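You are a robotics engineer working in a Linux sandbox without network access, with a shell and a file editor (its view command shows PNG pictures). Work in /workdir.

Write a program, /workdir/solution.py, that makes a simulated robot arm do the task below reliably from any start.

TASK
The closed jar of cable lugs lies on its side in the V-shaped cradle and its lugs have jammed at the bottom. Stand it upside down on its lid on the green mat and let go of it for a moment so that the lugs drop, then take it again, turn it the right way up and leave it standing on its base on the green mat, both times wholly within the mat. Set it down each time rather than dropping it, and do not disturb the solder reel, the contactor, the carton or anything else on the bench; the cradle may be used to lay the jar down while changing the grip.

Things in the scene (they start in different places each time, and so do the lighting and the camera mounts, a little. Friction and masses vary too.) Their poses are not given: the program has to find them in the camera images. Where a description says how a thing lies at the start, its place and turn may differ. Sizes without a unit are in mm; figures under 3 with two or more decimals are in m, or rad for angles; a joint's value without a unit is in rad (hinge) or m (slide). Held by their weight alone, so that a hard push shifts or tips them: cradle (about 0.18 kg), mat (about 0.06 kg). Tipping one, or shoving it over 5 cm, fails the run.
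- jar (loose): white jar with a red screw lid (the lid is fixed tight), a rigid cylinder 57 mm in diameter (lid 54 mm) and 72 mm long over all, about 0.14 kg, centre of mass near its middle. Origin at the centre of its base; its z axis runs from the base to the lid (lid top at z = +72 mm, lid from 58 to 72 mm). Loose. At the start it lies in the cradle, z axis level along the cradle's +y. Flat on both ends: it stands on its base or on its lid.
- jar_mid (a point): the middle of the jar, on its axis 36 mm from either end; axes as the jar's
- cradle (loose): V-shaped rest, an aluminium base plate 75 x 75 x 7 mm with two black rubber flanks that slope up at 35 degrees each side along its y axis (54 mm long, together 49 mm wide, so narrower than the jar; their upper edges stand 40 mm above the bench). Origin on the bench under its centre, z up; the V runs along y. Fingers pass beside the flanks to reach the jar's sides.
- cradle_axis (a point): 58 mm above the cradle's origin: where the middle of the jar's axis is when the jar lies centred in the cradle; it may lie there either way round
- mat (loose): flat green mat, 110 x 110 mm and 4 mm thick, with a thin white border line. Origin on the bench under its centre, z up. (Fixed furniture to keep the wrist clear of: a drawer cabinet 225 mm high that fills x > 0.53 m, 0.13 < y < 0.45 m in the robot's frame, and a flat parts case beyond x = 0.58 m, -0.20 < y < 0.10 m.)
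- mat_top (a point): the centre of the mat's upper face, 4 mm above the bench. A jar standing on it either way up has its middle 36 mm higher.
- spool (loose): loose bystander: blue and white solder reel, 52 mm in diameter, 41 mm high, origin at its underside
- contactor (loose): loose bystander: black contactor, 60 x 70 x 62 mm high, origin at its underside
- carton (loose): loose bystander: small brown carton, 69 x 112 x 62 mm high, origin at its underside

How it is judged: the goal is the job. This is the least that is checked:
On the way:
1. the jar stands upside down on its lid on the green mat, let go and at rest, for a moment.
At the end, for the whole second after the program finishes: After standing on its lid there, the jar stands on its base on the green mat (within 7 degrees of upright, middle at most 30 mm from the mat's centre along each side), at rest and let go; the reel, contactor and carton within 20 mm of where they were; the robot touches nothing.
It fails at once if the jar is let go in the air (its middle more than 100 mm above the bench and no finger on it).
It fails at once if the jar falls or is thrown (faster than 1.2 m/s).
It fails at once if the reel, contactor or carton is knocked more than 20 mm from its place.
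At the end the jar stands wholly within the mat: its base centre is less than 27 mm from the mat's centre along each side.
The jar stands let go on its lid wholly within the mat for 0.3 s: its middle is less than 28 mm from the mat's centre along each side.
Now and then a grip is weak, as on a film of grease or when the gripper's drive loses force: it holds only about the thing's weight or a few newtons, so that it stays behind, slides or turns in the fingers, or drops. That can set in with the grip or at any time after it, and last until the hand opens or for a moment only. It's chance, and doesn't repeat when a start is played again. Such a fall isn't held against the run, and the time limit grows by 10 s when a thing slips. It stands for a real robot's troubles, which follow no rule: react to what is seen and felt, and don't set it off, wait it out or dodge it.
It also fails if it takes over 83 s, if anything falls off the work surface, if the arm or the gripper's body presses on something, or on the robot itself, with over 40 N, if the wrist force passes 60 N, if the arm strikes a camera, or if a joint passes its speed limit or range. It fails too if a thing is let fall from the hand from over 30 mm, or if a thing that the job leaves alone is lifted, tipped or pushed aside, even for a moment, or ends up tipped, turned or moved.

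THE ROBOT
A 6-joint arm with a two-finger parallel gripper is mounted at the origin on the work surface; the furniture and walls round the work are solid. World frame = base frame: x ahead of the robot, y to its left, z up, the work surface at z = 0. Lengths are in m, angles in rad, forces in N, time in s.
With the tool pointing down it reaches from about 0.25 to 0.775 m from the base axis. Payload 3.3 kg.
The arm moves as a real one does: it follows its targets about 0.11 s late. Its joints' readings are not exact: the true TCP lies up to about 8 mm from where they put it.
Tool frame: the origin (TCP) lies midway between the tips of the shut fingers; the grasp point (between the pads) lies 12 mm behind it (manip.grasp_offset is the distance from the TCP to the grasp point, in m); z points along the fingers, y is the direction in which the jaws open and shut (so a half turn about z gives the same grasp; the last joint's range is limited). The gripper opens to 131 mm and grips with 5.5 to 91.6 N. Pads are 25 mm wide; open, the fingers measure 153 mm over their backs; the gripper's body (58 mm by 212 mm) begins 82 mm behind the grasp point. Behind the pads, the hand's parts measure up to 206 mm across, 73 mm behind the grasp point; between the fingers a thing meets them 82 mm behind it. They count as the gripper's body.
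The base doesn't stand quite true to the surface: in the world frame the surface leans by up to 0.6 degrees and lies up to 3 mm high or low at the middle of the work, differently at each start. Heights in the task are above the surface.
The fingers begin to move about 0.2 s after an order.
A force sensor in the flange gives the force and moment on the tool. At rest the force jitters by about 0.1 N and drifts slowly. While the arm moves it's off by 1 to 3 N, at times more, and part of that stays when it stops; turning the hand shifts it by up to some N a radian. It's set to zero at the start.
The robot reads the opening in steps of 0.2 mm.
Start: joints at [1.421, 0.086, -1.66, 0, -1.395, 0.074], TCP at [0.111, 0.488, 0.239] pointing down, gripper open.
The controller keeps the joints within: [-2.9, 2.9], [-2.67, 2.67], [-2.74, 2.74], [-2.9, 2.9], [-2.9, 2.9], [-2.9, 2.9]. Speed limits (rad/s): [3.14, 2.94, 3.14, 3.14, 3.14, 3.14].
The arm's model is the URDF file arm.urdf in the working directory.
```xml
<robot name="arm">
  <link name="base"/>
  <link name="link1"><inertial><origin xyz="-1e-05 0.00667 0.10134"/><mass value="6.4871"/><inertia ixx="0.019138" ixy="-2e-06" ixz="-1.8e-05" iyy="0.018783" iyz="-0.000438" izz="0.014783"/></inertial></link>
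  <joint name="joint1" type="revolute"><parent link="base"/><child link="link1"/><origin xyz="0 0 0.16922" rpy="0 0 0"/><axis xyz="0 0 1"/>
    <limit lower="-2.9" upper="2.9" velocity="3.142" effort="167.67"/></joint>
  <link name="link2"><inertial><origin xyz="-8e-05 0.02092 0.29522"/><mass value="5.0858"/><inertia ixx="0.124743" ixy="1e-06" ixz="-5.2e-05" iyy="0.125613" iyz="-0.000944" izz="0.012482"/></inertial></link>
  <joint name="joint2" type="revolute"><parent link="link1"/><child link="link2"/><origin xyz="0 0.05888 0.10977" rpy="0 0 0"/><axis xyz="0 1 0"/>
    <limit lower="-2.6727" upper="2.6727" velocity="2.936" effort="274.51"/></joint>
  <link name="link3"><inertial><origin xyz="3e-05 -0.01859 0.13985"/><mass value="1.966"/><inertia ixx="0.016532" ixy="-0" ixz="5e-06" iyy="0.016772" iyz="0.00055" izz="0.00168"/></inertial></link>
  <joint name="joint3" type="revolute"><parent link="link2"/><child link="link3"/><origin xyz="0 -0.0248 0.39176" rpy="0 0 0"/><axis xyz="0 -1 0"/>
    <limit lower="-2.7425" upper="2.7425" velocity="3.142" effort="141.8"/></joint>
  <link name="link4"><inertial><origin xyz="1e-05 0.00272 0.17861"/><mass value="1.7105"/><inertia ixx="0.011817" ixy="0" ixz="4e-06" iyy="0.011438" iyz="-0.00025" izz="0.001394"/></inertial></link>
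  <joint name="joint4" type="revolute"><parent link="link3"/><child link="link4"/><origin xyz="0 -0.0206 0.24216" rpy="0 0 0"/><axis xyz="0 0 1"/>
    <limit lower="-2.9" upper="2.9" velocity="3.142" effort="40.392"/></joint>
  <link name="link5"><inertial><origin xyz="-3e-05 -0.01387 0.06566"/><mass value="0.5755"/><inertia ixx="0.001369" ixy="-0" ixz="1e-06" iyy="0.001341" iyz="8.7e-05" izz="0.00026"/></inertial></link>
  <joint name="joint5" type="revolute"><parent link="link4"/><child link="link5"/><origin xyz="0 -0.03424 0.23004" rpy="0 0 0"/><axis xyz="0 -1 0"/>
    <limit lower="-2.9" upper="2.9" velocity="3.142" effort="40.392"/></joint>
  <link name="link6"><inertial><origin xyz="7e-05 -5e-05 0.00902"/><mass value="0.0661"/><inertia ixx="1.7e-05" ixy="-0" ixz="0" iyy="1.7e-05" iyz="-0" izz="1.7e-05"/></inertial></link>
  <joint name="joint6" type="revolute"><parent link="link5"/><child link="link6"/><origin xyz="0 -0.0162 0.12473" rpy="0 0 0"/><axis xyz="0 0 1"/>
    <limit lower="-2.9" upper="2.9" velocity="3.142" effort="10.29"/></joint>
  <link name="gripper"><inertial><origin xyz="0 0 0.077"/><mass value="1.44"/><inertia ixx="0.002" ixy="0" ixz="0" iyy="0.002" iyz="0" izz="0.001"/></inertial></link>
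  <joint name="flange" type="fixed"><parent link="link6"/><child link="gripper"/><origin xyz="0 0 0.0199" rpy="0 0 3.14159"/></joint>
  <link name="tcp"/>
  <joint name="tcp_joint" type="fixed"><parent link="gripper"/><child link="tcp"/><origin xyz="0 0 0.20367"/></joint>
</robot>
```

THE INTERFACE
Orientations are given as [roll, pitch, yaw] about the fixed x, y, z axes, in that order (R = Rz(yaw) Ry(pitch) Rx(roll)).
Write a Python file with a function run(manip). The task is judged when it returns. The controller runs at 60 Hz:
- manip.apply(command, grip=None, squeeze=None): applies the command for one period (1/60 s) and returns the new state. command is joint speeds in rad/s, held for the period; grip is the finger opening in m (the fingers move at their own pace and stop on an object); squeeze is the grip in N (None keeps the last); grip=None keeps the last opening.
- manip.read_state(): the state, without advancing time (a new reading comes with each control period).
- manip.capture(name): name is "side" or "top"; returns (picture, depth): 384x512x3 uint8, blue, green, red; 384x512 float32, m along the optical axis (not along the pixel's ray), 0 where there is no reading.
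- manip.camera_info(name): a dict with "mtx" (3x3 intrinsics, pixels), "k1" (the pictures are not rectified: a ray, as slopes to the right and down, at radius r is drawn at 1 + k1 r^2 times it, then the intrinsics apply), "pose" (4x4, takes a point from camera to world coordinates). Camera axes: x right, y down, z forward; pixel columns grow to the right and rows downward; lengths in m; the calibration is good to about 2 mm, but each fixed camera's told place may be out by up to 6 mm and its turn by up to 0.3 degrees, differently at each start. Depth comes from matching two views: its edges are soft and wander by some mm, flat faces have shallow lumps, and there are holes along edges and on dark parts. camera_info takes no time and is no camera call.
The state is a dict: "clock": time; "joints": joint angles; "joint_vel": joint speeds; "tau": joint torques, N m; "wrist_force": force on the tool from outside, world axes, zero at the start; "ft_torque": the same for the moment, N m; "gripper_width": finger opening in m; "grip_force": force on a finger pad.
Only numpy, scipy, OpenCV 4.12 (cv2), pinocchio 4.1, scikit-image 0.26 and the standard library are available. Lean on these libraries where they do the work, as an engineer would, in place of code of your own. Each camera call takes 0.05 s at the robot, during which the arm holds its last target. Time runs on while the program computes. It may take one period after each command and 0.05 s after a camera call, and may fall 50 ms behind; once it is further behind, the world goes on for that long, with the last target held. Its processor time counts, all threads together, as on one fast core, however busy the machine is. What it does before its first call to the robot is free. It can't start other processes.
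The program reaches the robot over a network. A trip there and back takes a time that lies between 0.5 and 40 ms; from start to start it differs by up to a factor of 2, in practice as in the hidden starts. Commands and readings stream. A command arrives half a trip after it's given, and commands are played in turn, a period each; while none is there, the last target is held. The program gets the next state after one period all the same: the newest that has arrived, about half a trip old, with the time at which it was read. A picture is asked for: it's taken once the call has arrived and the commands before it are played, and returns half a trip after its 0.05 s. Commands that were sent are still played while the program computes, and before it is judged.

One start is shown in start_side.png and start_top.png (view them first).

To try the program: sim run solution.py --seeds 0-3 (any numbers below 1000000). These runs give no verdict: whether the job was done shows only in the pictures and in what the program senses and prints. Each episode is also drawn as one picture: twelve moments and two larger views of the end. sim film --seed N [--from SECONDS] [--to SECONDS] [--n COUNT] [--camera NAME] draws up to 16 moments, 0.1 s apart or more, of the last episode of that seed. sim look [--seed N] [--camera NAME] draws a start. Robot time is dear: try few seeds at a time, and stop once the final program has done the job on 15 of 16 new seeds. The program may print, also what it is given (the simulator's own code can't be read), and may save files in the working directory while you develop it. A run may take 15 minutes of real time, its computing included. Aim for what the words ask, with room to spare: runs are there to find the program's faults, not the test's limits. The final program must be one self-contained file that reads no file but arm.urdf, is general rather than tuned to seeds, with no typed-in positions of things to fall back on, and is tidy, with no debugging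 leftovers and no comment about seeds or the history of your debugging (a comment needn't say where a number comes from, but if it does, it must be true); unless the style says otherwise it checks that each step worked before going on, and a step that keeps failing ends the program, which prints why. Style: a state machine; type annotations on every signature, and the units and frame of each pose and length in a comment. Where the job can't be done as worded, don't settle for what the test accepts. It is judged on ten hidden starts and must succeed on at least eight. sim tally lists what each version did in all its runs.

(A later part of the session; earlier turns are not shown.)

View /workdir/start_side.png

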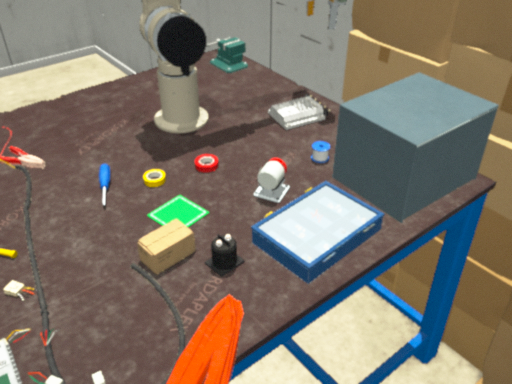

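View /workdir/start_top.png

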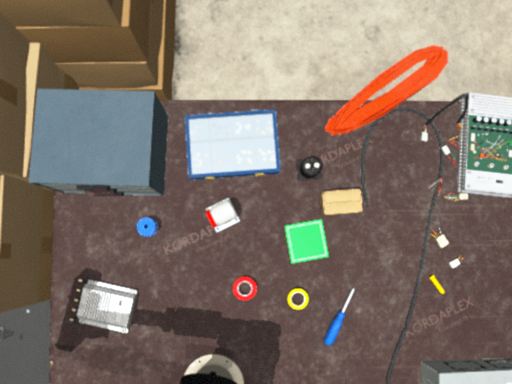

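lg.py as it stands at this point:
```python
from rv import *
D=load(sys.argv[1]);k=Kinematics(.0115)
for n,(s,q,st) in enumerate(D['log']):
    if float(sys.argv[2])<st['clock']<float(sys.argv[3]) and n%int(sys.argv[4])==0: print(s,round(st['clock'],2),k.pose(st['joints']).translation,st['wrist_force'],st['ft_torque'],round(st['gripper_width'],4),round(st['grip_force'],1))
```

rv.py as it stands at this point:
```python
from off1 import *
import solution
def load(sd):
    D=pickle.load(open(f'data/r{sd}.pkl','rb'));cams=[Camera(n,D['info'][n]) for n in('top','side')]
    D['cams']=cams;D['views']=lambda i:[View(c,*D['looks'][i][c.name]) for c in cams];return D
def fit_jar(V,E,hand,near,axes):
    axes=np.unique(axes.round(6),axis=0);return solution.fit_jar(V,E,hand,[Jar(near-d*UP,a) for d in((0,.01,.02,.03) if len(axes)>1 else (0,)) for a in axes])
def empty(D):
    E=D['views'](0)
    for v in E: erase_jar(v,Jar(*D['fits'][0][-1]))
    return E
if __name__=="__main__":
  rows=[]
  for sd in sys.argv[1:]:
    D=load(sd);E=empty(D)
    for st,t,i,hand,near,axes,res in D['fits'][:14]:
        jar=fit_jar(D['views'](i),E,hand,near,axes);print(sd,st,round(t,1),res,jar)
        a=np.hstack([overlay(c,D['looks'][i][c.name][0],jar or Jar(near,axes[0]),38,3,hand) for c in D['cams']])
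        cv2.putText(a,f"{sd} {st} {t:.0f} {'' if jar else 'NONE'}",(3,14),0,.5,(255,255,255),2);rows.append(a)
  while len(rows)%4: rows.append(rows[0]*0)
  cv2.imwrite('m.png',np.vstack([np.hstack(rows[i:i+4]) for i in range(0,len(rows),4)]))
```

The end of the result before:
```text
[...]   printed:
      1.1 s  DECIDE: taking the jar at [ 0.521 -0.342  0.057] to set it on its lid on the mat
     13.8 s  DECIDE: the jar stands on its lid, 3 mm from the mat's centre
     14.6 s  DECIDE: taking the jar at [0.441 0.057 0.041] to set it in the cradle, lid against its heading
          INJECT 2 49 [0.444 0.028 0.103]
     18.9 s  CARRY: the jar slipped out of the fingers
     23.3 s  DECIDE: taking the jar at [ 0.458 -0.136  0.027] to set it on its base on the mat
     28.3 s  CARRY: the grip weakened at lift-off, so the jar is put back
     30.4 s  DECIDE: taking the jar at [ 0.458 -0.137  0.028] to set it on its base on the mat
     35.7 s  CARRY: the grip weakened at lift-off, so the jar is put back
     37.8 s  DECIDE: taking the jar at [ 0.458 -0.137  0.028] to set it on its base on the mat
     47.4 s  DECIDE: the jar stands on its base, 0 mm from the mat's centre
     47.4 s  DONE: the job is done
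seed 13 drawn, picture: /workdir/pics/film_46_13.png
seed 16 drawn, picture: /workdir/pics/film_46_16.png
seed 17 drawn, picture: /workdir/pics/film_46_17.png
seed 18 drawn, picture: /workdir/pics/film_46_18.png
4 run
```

```bash
cd /workdir; python3 lg.py 16 5.7 6.9 5; echo; python3 lg.py 18 26.8 28.2 5; echo; python3 lg.py 18 34.3 35.6 5; echo; python3 lg.py 17 38.3 39.7 4; grep "grip off" dev.log | cut -c1-80; sim film --seed 17 --from 28 --to 40 --n 16
```

```text
GRIP 5.72 [ 0.382 -0.306  0.057] [-1.863  6.186  3.338] [-0.662 -0.194 -0.146] 0.0709 0.0
GRIP 5.8 [ 0.382 -0.306  0.057] [-1.863  6.936  5.583] [-0.266 -0.04  -0.142] 0.057 24.6
GRIP 5.88 [ 0.382 -0.306  0.057] [-2.084  5.659  5.622] [-0.297 -0.018 -0.115] 0.057 24.6
GRIP 5.97 [ 0.382 -0.306  0.057] [-2.003  5.351  1.728] [-0.864 -0.23  -0.124] 0.0566 18.6
CARRY 6.05 [ 0.382 -0.306  0.057] [-2.263  6.004  2.542] [-0.678 -0.207 -0.134] 0.0568 5.8
CARRY 6.13 [ 0.382 -0.306  0.057] [-2.447  5.751  2.733] [-0.678 -0.196 -0.134] 0.0568 5.6
CARRY 6.22 [ 0.382 -0.306  0.057] [-2.177  5.943  2.7  ] [-0.682 -0.209 -0.149] 0.0568 5.6
CARRY 6.3 [ 0.382 -0.306  0.057] [-2.005  5.765  2.57 ] [-0.683 -0.202 -0.148] 0.0568 5.6
CARRY 6.38 [ 0.382 -0.306  0.057] [-2.116  6.027  2.78 ] [-0.678 -0.196 -0.148] 0.0568 5.6
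CARRY 6.47 [ 0.382 -0.306  0.057] [-1.983  5.799  2.557] [-0.682 -0.19  -0.141] 0.0568 5.6
CARRY 6.55 [ 0.382 -0.306  0.057] [-2.005  5.79   2.605] [-0.665 -0.196 -0.138] 0.0568 5.6
CARRY 6.63 [ 0.382 -0.306  0.057] [-2.344  5.708  2.453] [-0.677 -0.2   -0.146] 0.0568 5.6
CARRY 6.72 [ 0.382 -0.306  0.057] [-2.292  6.098  2.757] [-0.683 -0.198 -0.137] 0.0568 5.6
CARRY 6.8 [ 0.382 -0.306  0.057] [-2.036  5.888  2.522] [-0.687 -0.204 -0.152] 0.0568 5.6
RELEASE 6.88 [ 0.382 -0.306  0.057] [-2.121  6.007  2.623] [-0.678 -0.205 -0.146] 0.0568 5.6

GRIP 26.81 [ 0.454 -0.142  0.033] [-0.311 -2.772  0.768] [0.932 0.064 0.074] 0.1 0.0
GRIP 26.89 [ 0.454 -0.142  0.033] [-0.035 -2.489  0.667] [0.933 0.067 0.068] 0.1 0.0
GRIP 26.98 [ 0.454 -0.142  0.033] [-0.508 -2.217  0.745] [0.938 0.063 0.071] 0.1 0.0
GRIP 27.06 [ 0.454 -0.142  0.033] [ 0.012 -2.584  0.928] [0.928 0.07  0.069] 0.1 0.0
GRIP 27.14 [ 0.454 -0.142  0.033] [-0.282 -2.244  0.755] [0.944 0.059 0.068] 0.0921 0.0
GRIP 27.23 [ 0.454 -0.142  0.033] [-0.033 -2.654  0.522] [0.937 0.053 0.061] 0.0746 0.0
GRIP 27.31 [ 0.454 -0.142  0.033] [-1.421 -3.055  1.602] [ 0.8    0.067 -0.001] 0.0566 25.1
GRIP 27.39 [ 0.454 -0.142  0.033] [-0.512 -2.515  1.057] [0.855 0.099 0.037] 0.0566 25.0
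GRIP 27.48 [ 0.454 -0.142  0.033] [-0.419 -2.416  1.184] [0.852 0.095 0.036] 0.0566 25.0
CARRY 27.56 [ 0.454 -0.142  0.033] [-0.135 -2.442  0.697] [0.919 0.055 0.074] 0.057 4.7
CARRY 27.64 [ 0.454 -0.142  0.033] [-0.248 -2.495  0.838] [0.937 0.053 0.072] 0.057 2.7
CARRY 27.73 [ 0.454 -0.142  0.033] [ 0.305 -2.729  0.521] [0.924 0.054 0.07 ] 0.057 2.7
CARRY 27.81 [ 0.454 -0.142  0.033] [-0.164 -2.581  0.764] [0.931 0.055 0.068] 0.057 2.7
CARRY 27.89 [ 0.454 -0.142  0.033] [-0.103 -2.278  0.651] [0.926 0.056 0.072] 0.057 2.7
CARRY 27.98 [ 0.454 -0.142  0.033] [-0.085 -2.412  0.91 ] [0.925 0.062 0.07 ] 0.057 2.7
CARRY 28.06 [ 0.454 -0.142  0.033] [-0.274 -2.522  0.531] [0.922 0.07  0.075] 0.057 2.7
CARRY 28.14 [ 0.454 -0.142  0.033] [-0.237 -2.41   0.443] [0.937 0.06  0.071] 0.057 2.7

CARRY 34.33 [ 0.454 -0.142  0.075] [-0.3   -2.665 -0.527] [1.122 0.081 0.07 ] 0.0564 25.0
CARRY 34.42 [ 0.455 -0.142  0.072] [-0.08  -2.787 -0.387] [1.113 0.082 0.076] 0.0564 25.0
CARRY 34.5 [ 0.455 -0.142  0.069] [ 0.125 -3.099 -0.516] [1.116 0.06  0.088] 0.0564 25.0
CARRY 34.58 [ 0.454 -0.142  0.066] [-0.209 -2.806 -0.759] [1.107 0.087 0.07 ] 0.0564 25.0
CARRY 34.67 [ 0.454 -0.142  0.063] [-0.174 -2.4   -0.653] [1.108 0.08  0.07 ] 0.0564 25.0
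CARRY 34.75 [ 0.454 -0.142  0.06 ] [-0.267 -2.685 -0.529] [1.122 0.083 0.072] 0.0564 25.0
CARRY 34.83 [ 0.454 -0.142  0.057] [-0.171 -2.909 -0.548] [1.119 0.079 0.074] 0.0564 25.0
CARRY 34.92 [ 0.454 -0.142  0.054] [ 0.008 -2.765 -0.396] [1.124 0.082 0.07 ] 0.0564 25.0
CARRY 35.0 [ 0.454 -0.141  0.051] [ 0.134 -2.761 -0.74 ] [1.125 0.086 0.085] 0.0564 25.0
CARRY 35.08 [ 0.454 -0.142  0.048] [ 0.411 -2.901 -0.901] [1.114 0.089 0.068] 0.0564 25.0
CARRY 35.17 [ 0.454 -0.142  0.045] [ 0.062 -2.754 -1.293] [1.124 0.079 0.081] 0.0564 25.0
CARRY 35.25 [ 0.454 -0.142  0.042] [-0.021 -2.488 -0.585] [1.114 0.093 0.082] 0.0564 25.0
CARRY 35.33 [ 0.453 -0.142  0.039] [ 0.322 -2.465 -0.963] [1.116 0.083 0.077] 0.0564 25.0
CARRY 35.42 [ 0.453 -0.143  0.037] [ 0.131 -4.421  8.032] [-0.237  0.005  0.07 ] 0.0564 25.0
CARRY 35.5 [ 0.454 -0.144  0.037] [-2.053 -2.266 15.627] [-0.993  0.338 -0.223] 0.0564 25.0
CARRY 35.58 [ 0.454 -0.144  0.037] [-1.734 -2.135 15.069] [-0.936  0.275 -0.166] 0.0564 25.0

GRIP 38.34 [ 0.282 -0.591  0.03 ] [0.304 0.09  5.887] [0.006 0.872 0.155] 0.1 1.7
GRIP 38.41 [ 0.282 -0.591  0.03 ] [0.128 0.757 5.73 ] [0.085 0.878 0.226] 0.1 1.8
GRIP 38.48 [ 0.282 -0.591  0.03 ] [0.012 0.726 5.582] [0.111 0.852 0.274] 0.1 1.7
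GRIP 38.54 [ 0.282 -0.591  0.03 ] [0.352 1.104 5.636] [0.141 0.842 0.29 ] 0.1 1.7
GRIP 38.61 [ 0.282 -0.591  0.03 ] [0.118 1.141 5.986] [0.155 0.816 0.309] 0.1 1.8
GRIP 38.67 [ 0.282 -0.591  0.03 ] [0.303 1.476 5.847] [0.175 0.805 0.334] 0.1 1.8
GRIP 38.74 [ 0.282 -0.591  0.03 ] [ 2.546 -4.032  4.961] [-0.722  0.598 -0.358] 0.0949 1.7
GRIP 38.81 [ 0.282 -0.592  0.03 ] [ 1.67  -3.922  5.245] [-0.623  0.65  -0.327] 0.082 1.5
GRIP 38.88 [ 0.282 -0.592  0.03 ] [ 1.984 -1.038  1.943] [0.056 1.033 0.114] 0.067 0.0
GRIP 38.94 [ 0.282 -0.591  0.03 ] [1.083 0.857 1.872] [0.273 1.13  0.356] 0.0566 25.0
GRIP 39.01 [ 0.282 -0.591  0.03 ] [2.25  0.582 1.554] [0.255 1.035 0.351] 0.0566 25.0
GRIP 39.08 [ 0.282 -0.591  0.03 ] [2.107 0.396 1.996] [0.25  1.035 0.348] 0.0566 25.0
CARRY 39.14 [ 0.282 -0.591  0.03 ] [2.408 0.311 1.768] [0.262 1.027 0.361] 0.0566 25.0
CARRY 39.21 [ 0.281 -0.592  0.03 ] [2.613 0.768 1.878] [0.331 0.959 0.432] 0.0566 25.0
CARRY 39.27 [ 0.281 -0.592  0.03 ] [3.171 0.991 2.136] [0.349 0.901 0.475] 0.0566 25.0
CARRY 39.34 [ 0.281 -0.592  0.03 ] [3.149 0.535 0.173] [0.277 1.158 0.362] 0.0566 25.0
CARRY 39.41 [ 0.28  -0.592  0.033] [ 2.651 -0.97  -2.238] [0.081 1.377 0.099] 0.0566 25.0
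CARRY 39.48 [ 0.28  -0.591  0.041] [ 2.81  -0.759 -0.035] [0.078 1.097 0.139] 0.0561 24.9
CARRY 39.54 [ 0.281 -0.591  0.054] [ 3.847 -1.625  2.685] [0.015 0.723 0.107] 0.0467 1.1
CARRY 39.61 [ 0.28  -0.592  0.067] [ 2.302 -1.234  2.269] [0.074 0.947 0.156] 0.0417 0.0
CARRY 39.67 [ 0.28  -0.592  0.074] [ 1.881 -1.396  3.971] [0.013 0.871 0.096] 0.0405 0.0
          grip off [ 0.891 -3.834  1.146] w 0.0566 f 25.0 tilt 45 cradle [ 451.9
          grip off [ 4.007  0.26  -0.576] w 0.0566 f 24.9 tilt 45 cradle [ 451.9
          grip off [ 0.988 -3.405 -0.033] w 0.0571 f 24.5 tilt 45 cradle [ 451.9
          grip off [ -5.445 -13.22   -2.901] w 0.0566 f 18.6 tilt 45 cradle [ 37
          grip off [ -5.285 -13.73   -2.356] w 0.0566 f 24.9 tilt 45 cradle [ 37
          grip off [ -4.196 -10.005  -1.93 ] w 0.0566 f 25.0 tilt 45 cradle [ 37
          grip off [-4.636 -9.154 -2.824] w 0.0568 f 24.8 tilt 35 cradle [ 377.1
          grip off [-4.331 -0.845 -0.885] w 0.0566 f 24.8 tilt 45 cradle [455.53
          grip off [-5.088  1.566  2.405] w 0.0566 f 25.0 tilt 45 cradle [455.53
          grip off [-3.903  2.07  -1.72 ] w 0.0568 f 24.9 tilt 25 cradle [455.53
          grip off [-12.422   1.11    2.325] w 0.0566 f 25.0 tilt 45 cradle [453
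          grip off [-11.717   0.849   1.983] w 0.0566 f 25.0 tilt 35 cradle [453
          grip off [ 1.793 -2.17  -0.733] w 0.0568 f 24.8 tilt 35 cradle [ 521.4
          grip off [4.275 1.088 0.153] w 0.0566 f 24.9 tilt 45 cradle [ 520.208 
          grip off [ 4.91   2.976 -1.028] w 0.0566 f 25.0 tilt 45 cradle [ 520.2
          grip off [ 4.888  3.385 -1.615] w 0.0566 f 25.0 tilt 45 cradle [ 520.2
          grip off [ 4.83   3.313 -1.05 ] w 0.0566 f 25.0 tilt 45 cradle [ 520.2
picture: /workdir/pics/part_2_17.png
```

View /workdir/pics/part_2_17.png

```bash
cd /workdir; python3 rv.py 17 | tail -5 | cut -c1-130; python3 lg.py 17 37.2 38.4 4;  python3 lg.py 18 33.2 34.3 3
```

View /workdir/m.png

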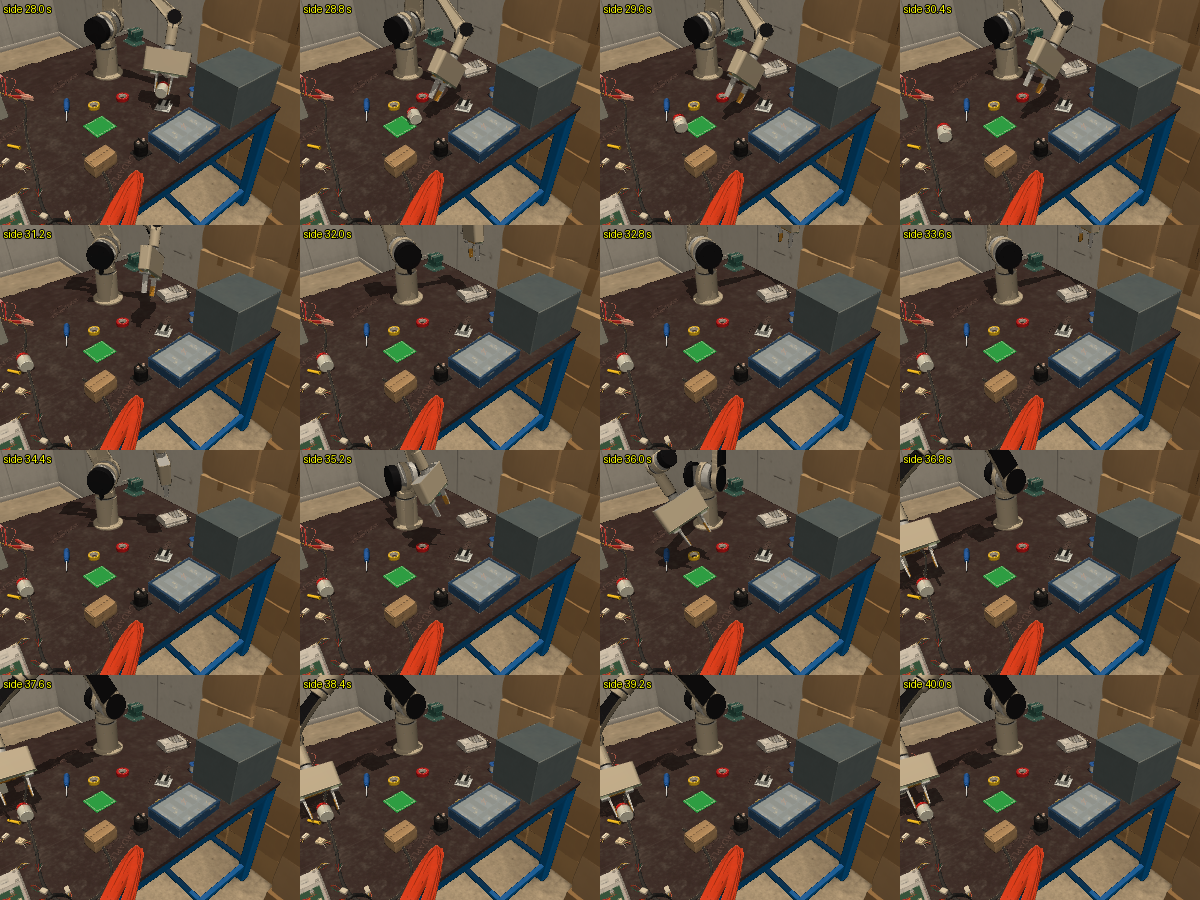

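```text
17 SEARCH 33.0 (array([ 0.266, -0.59 ,  0.028]), array([-0.995,  0.091, -0.035])) Jar(middle=array([ 0.266, -0.59 ,  0.028]), axis
17 SEARCH 33.1 (array([ 0.266, -0.589,  0.028]), array([-0.995,  0.091, -0.033])) Jar(middle=array([ 0.266, -0.589,  0.028]), axis
17 APPROACH 37.2 (array([ 0.265, -0.589,  0.028]), array([-0.996,  0.089, -0.014])) Jar(middle=array([ 0.265, -0.589,  0.028]), ax
17 SEARCH 45.5 (array([ 0.259, -0.589,  0.027]), array([-0.996,  0.085, -0.023])) Jar(middle=array([ 0.259, -0.589,  0.027]), axis
17 SEARCH 45.6 (array([ 0.26 , -0.589,  0.028]), array([-0.996,  0.083, -0.024])) Jar(middle=array([ 0.26 , -0.589,  0.028]), axis
GRIP 37.27 [ 0.273 -0.591  0.109] [ 2.529 -0.427  2.097] [0.029 1.029 0.113] 0.1 0.0
GRIP 37.34 [ 0.273 -0.591  0.109] [ 2.467 -0.813  2.276] [0.029 1.034 0.123] 0.1 0.0
GRIP 37.41 [ 0.273 -0.592  0.109] [ 2.736 -0.869  1.657] [0.039 1.026 0.136] 0.1 0.0
GRIP 37.48 [ 0.273 -0.593  0.109] [ 2.88  -0.768  2.831] [0.04  1.006 0.139] 0.1 0.0
GRIP 37.54 [ 0.273 -0.594  0.107] [ 2.104 -0.508  3.057] [0.045 0.994 0.096] 0.1 0.0
GRIP 37.61 [ 0.275 -0.595  0.103] [ 1.934 -0.966  2.893] [0.038 0.992 0.105] 0.1 0.0
GRIP 37.67 [ 0.277 -0.595  0.096] [ 2.289 -1.364  3.34 ] [0.013 0.98  0.101] 0.1 0.0
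GRIP 37.74 [ 0.279 -0.595  0.087] [ 2.622 -0.979  2.315] [0.029 0.994 0.107] 0.1 0.0
GRIP 37.81 [ 0.28  -0.593  0.078] [ 2.806 -1.302  2.409] [0.038 1.036 0.137] 0.1 0.0
GRIP 37.88 [ 0.281 -0.592  0.069] [ 2.252 -1.163  1.601] [0.07  1.046 0.137] 0.1 0.0
GRIP 37.94 [ 0.281 -0.592  0.06 ] [ 1.946 -0.825  1.663] [0.051 1.05  0.127] 0.1 0.0
GRIP 38.01 [ 0.281 -0.592  0.052] [ 2.31  -1.408  1.197] [0.056 1.025 0.12 ] 0.1 0.0
GRIP 38.08 [ 0.281 -0.591  0.044] [ 1.872 -0.871  1.993] [0.03  1.052 0.127] 0.1 0.0
GRIP 38.14 [ 0.281 -0.591  0.037] [ 2.514 -0.395  1.279] [0.051 1.058 0.115] 0.1 0.0
GRIP 38.21 [ 0.282 -0.591  0.033] [ 1.691 -1.247  1.101] [0.052 1.078 0.123] 0.1 0.0
GRIP 38.27 [ 0.282 -0.59   0.03 ] [ 2.142 -1.085  3.171] [-0.055  0.919  0.122] 0.1 0.8
GRIP 38.34 [ 0.282 -0.591  0.03 ] [0.304 0.09  5.887] [0.006 0.872 0.155] 0.1 1.7
CARRY 33.23 [ 0.453 -0.143  0.034] [-0.611 -2.121 -1.591] [1.161 0.092 0.04 ] 0.0566 25.0
CARRY 33.28 [ 0.454 -0.142  0.036] [ 1.256 -2.146 -2.442] [1.245 0.019 0.131] 0.0566 25.0
CARRY 33.33 [ 0.454 -0.143  0.039] [ 0.266 -2.431 -2.826] [1.261 0.036 0.118] 0.0566 25.0
CARRY 33.38 [ 0.453 -0.144  0.046] [ 0.245 -2.573 -2.351] [1.217 0.059 0.07 ] 0.0566 25.0
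CARRY 33.43 [ 0.452 -0.144  0.054] [-0.421 -3.091 -1.894] [1.181 0.063 0.083] 0.0566 25.0
CARRY 33.48 [ 0.451 -0.145  0.063] [-0.379 -2.252 -2.159] [1.127 0.066 0.054] 0.0568 12.7
CARRY 33.53 [ 0.451 -0.145  0.073] [-0.931 -2.806 -0.502] [1.035 0.138 0.003] 0.0564 25.0
CARRY 33.58 [ 0.452 -0.145  0.08 ] [-0.176 -2.183  0.66 ] [0.95  0.068 0.059] 0.0564 25.0
CARRY 33.63 [ 0.453 -0.145  0.085] [ 0.363 -2.439  0.801] [0.976 0.021 0.102] 0.0564 25.0
CARRY 33.68 [ 0.454 -0.144  0.086] [ 0.646 -2.419 -0.112] [1.04  0.023 0.122] 0.0564 25.0
CARRY 33.73 [ 0.454 -0.144  0.086] [-0.259 -2.288 -1.136] [1.137 0.072 0.062] 0.0564 25.0
CARRY 33.78 [ 0.453 -0.143  0.086] [ 0.274 -2.583 -1.177] [1.123 0.063 0.08 ] 0.0564 25.0
CARRY 33.83 [ 0.453 -0.143  0.086] [-0.189 -2.518 -1.072] [1.114 0.075 0.075] 0.0564 25.0
CARRY 33.88 [ 0.453 -0.143  0.086] [-0.174 -2.553 -0.874] [1.109 0.063 0.07 ] 0.0564 25.0
CARRY 33.93 [ 0.453 -0.143  0.085] [-0.293 -2.921 -0.305] [1.111 0.057 0.076] 0.0564 25.0
CARRY 33.98 [ 0.453 -0.143  0.085] [-0.323 -2.397 -0.574] [1.115 0.065 0.101] 0.0564 25.0
CARRY 34.03 [ 0.453 -0.143  0.084] [ 0.045 -2.489 -0.355] [1.108 0.058 0.083] 0.0564 25.0
CARRY 34.08 [ 0.452 -0.143  0.083] [ 0.14  -2.517 -0.392] [1.092 0.073 0.083] 0.0564 25.0
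CARRY 34.13 [ 0.452 -0.143  0.081] [-0.379 -2.85  -0.547] [1.094 0.113 0.03 ] 0.0564 25.0
CARRY 34.18 [ 0.452 -0.143  0.08 ] [ 0.321 -2.735 -0.824] [1.107 0.081 0.071] 0.0564 25.0
CARRY 34.23 [ 0.453 -0.143  0.078] [ 0.554 -2.657 -0.591] [1.117 0.072 0.08 ] 0.0564 25.0
CARRY 34.28 [ 0.454 -0.143  0.076] [ 0.036 -2.793 -0.682] [1.107 0.076 0.097] 0.0564 25.0
```

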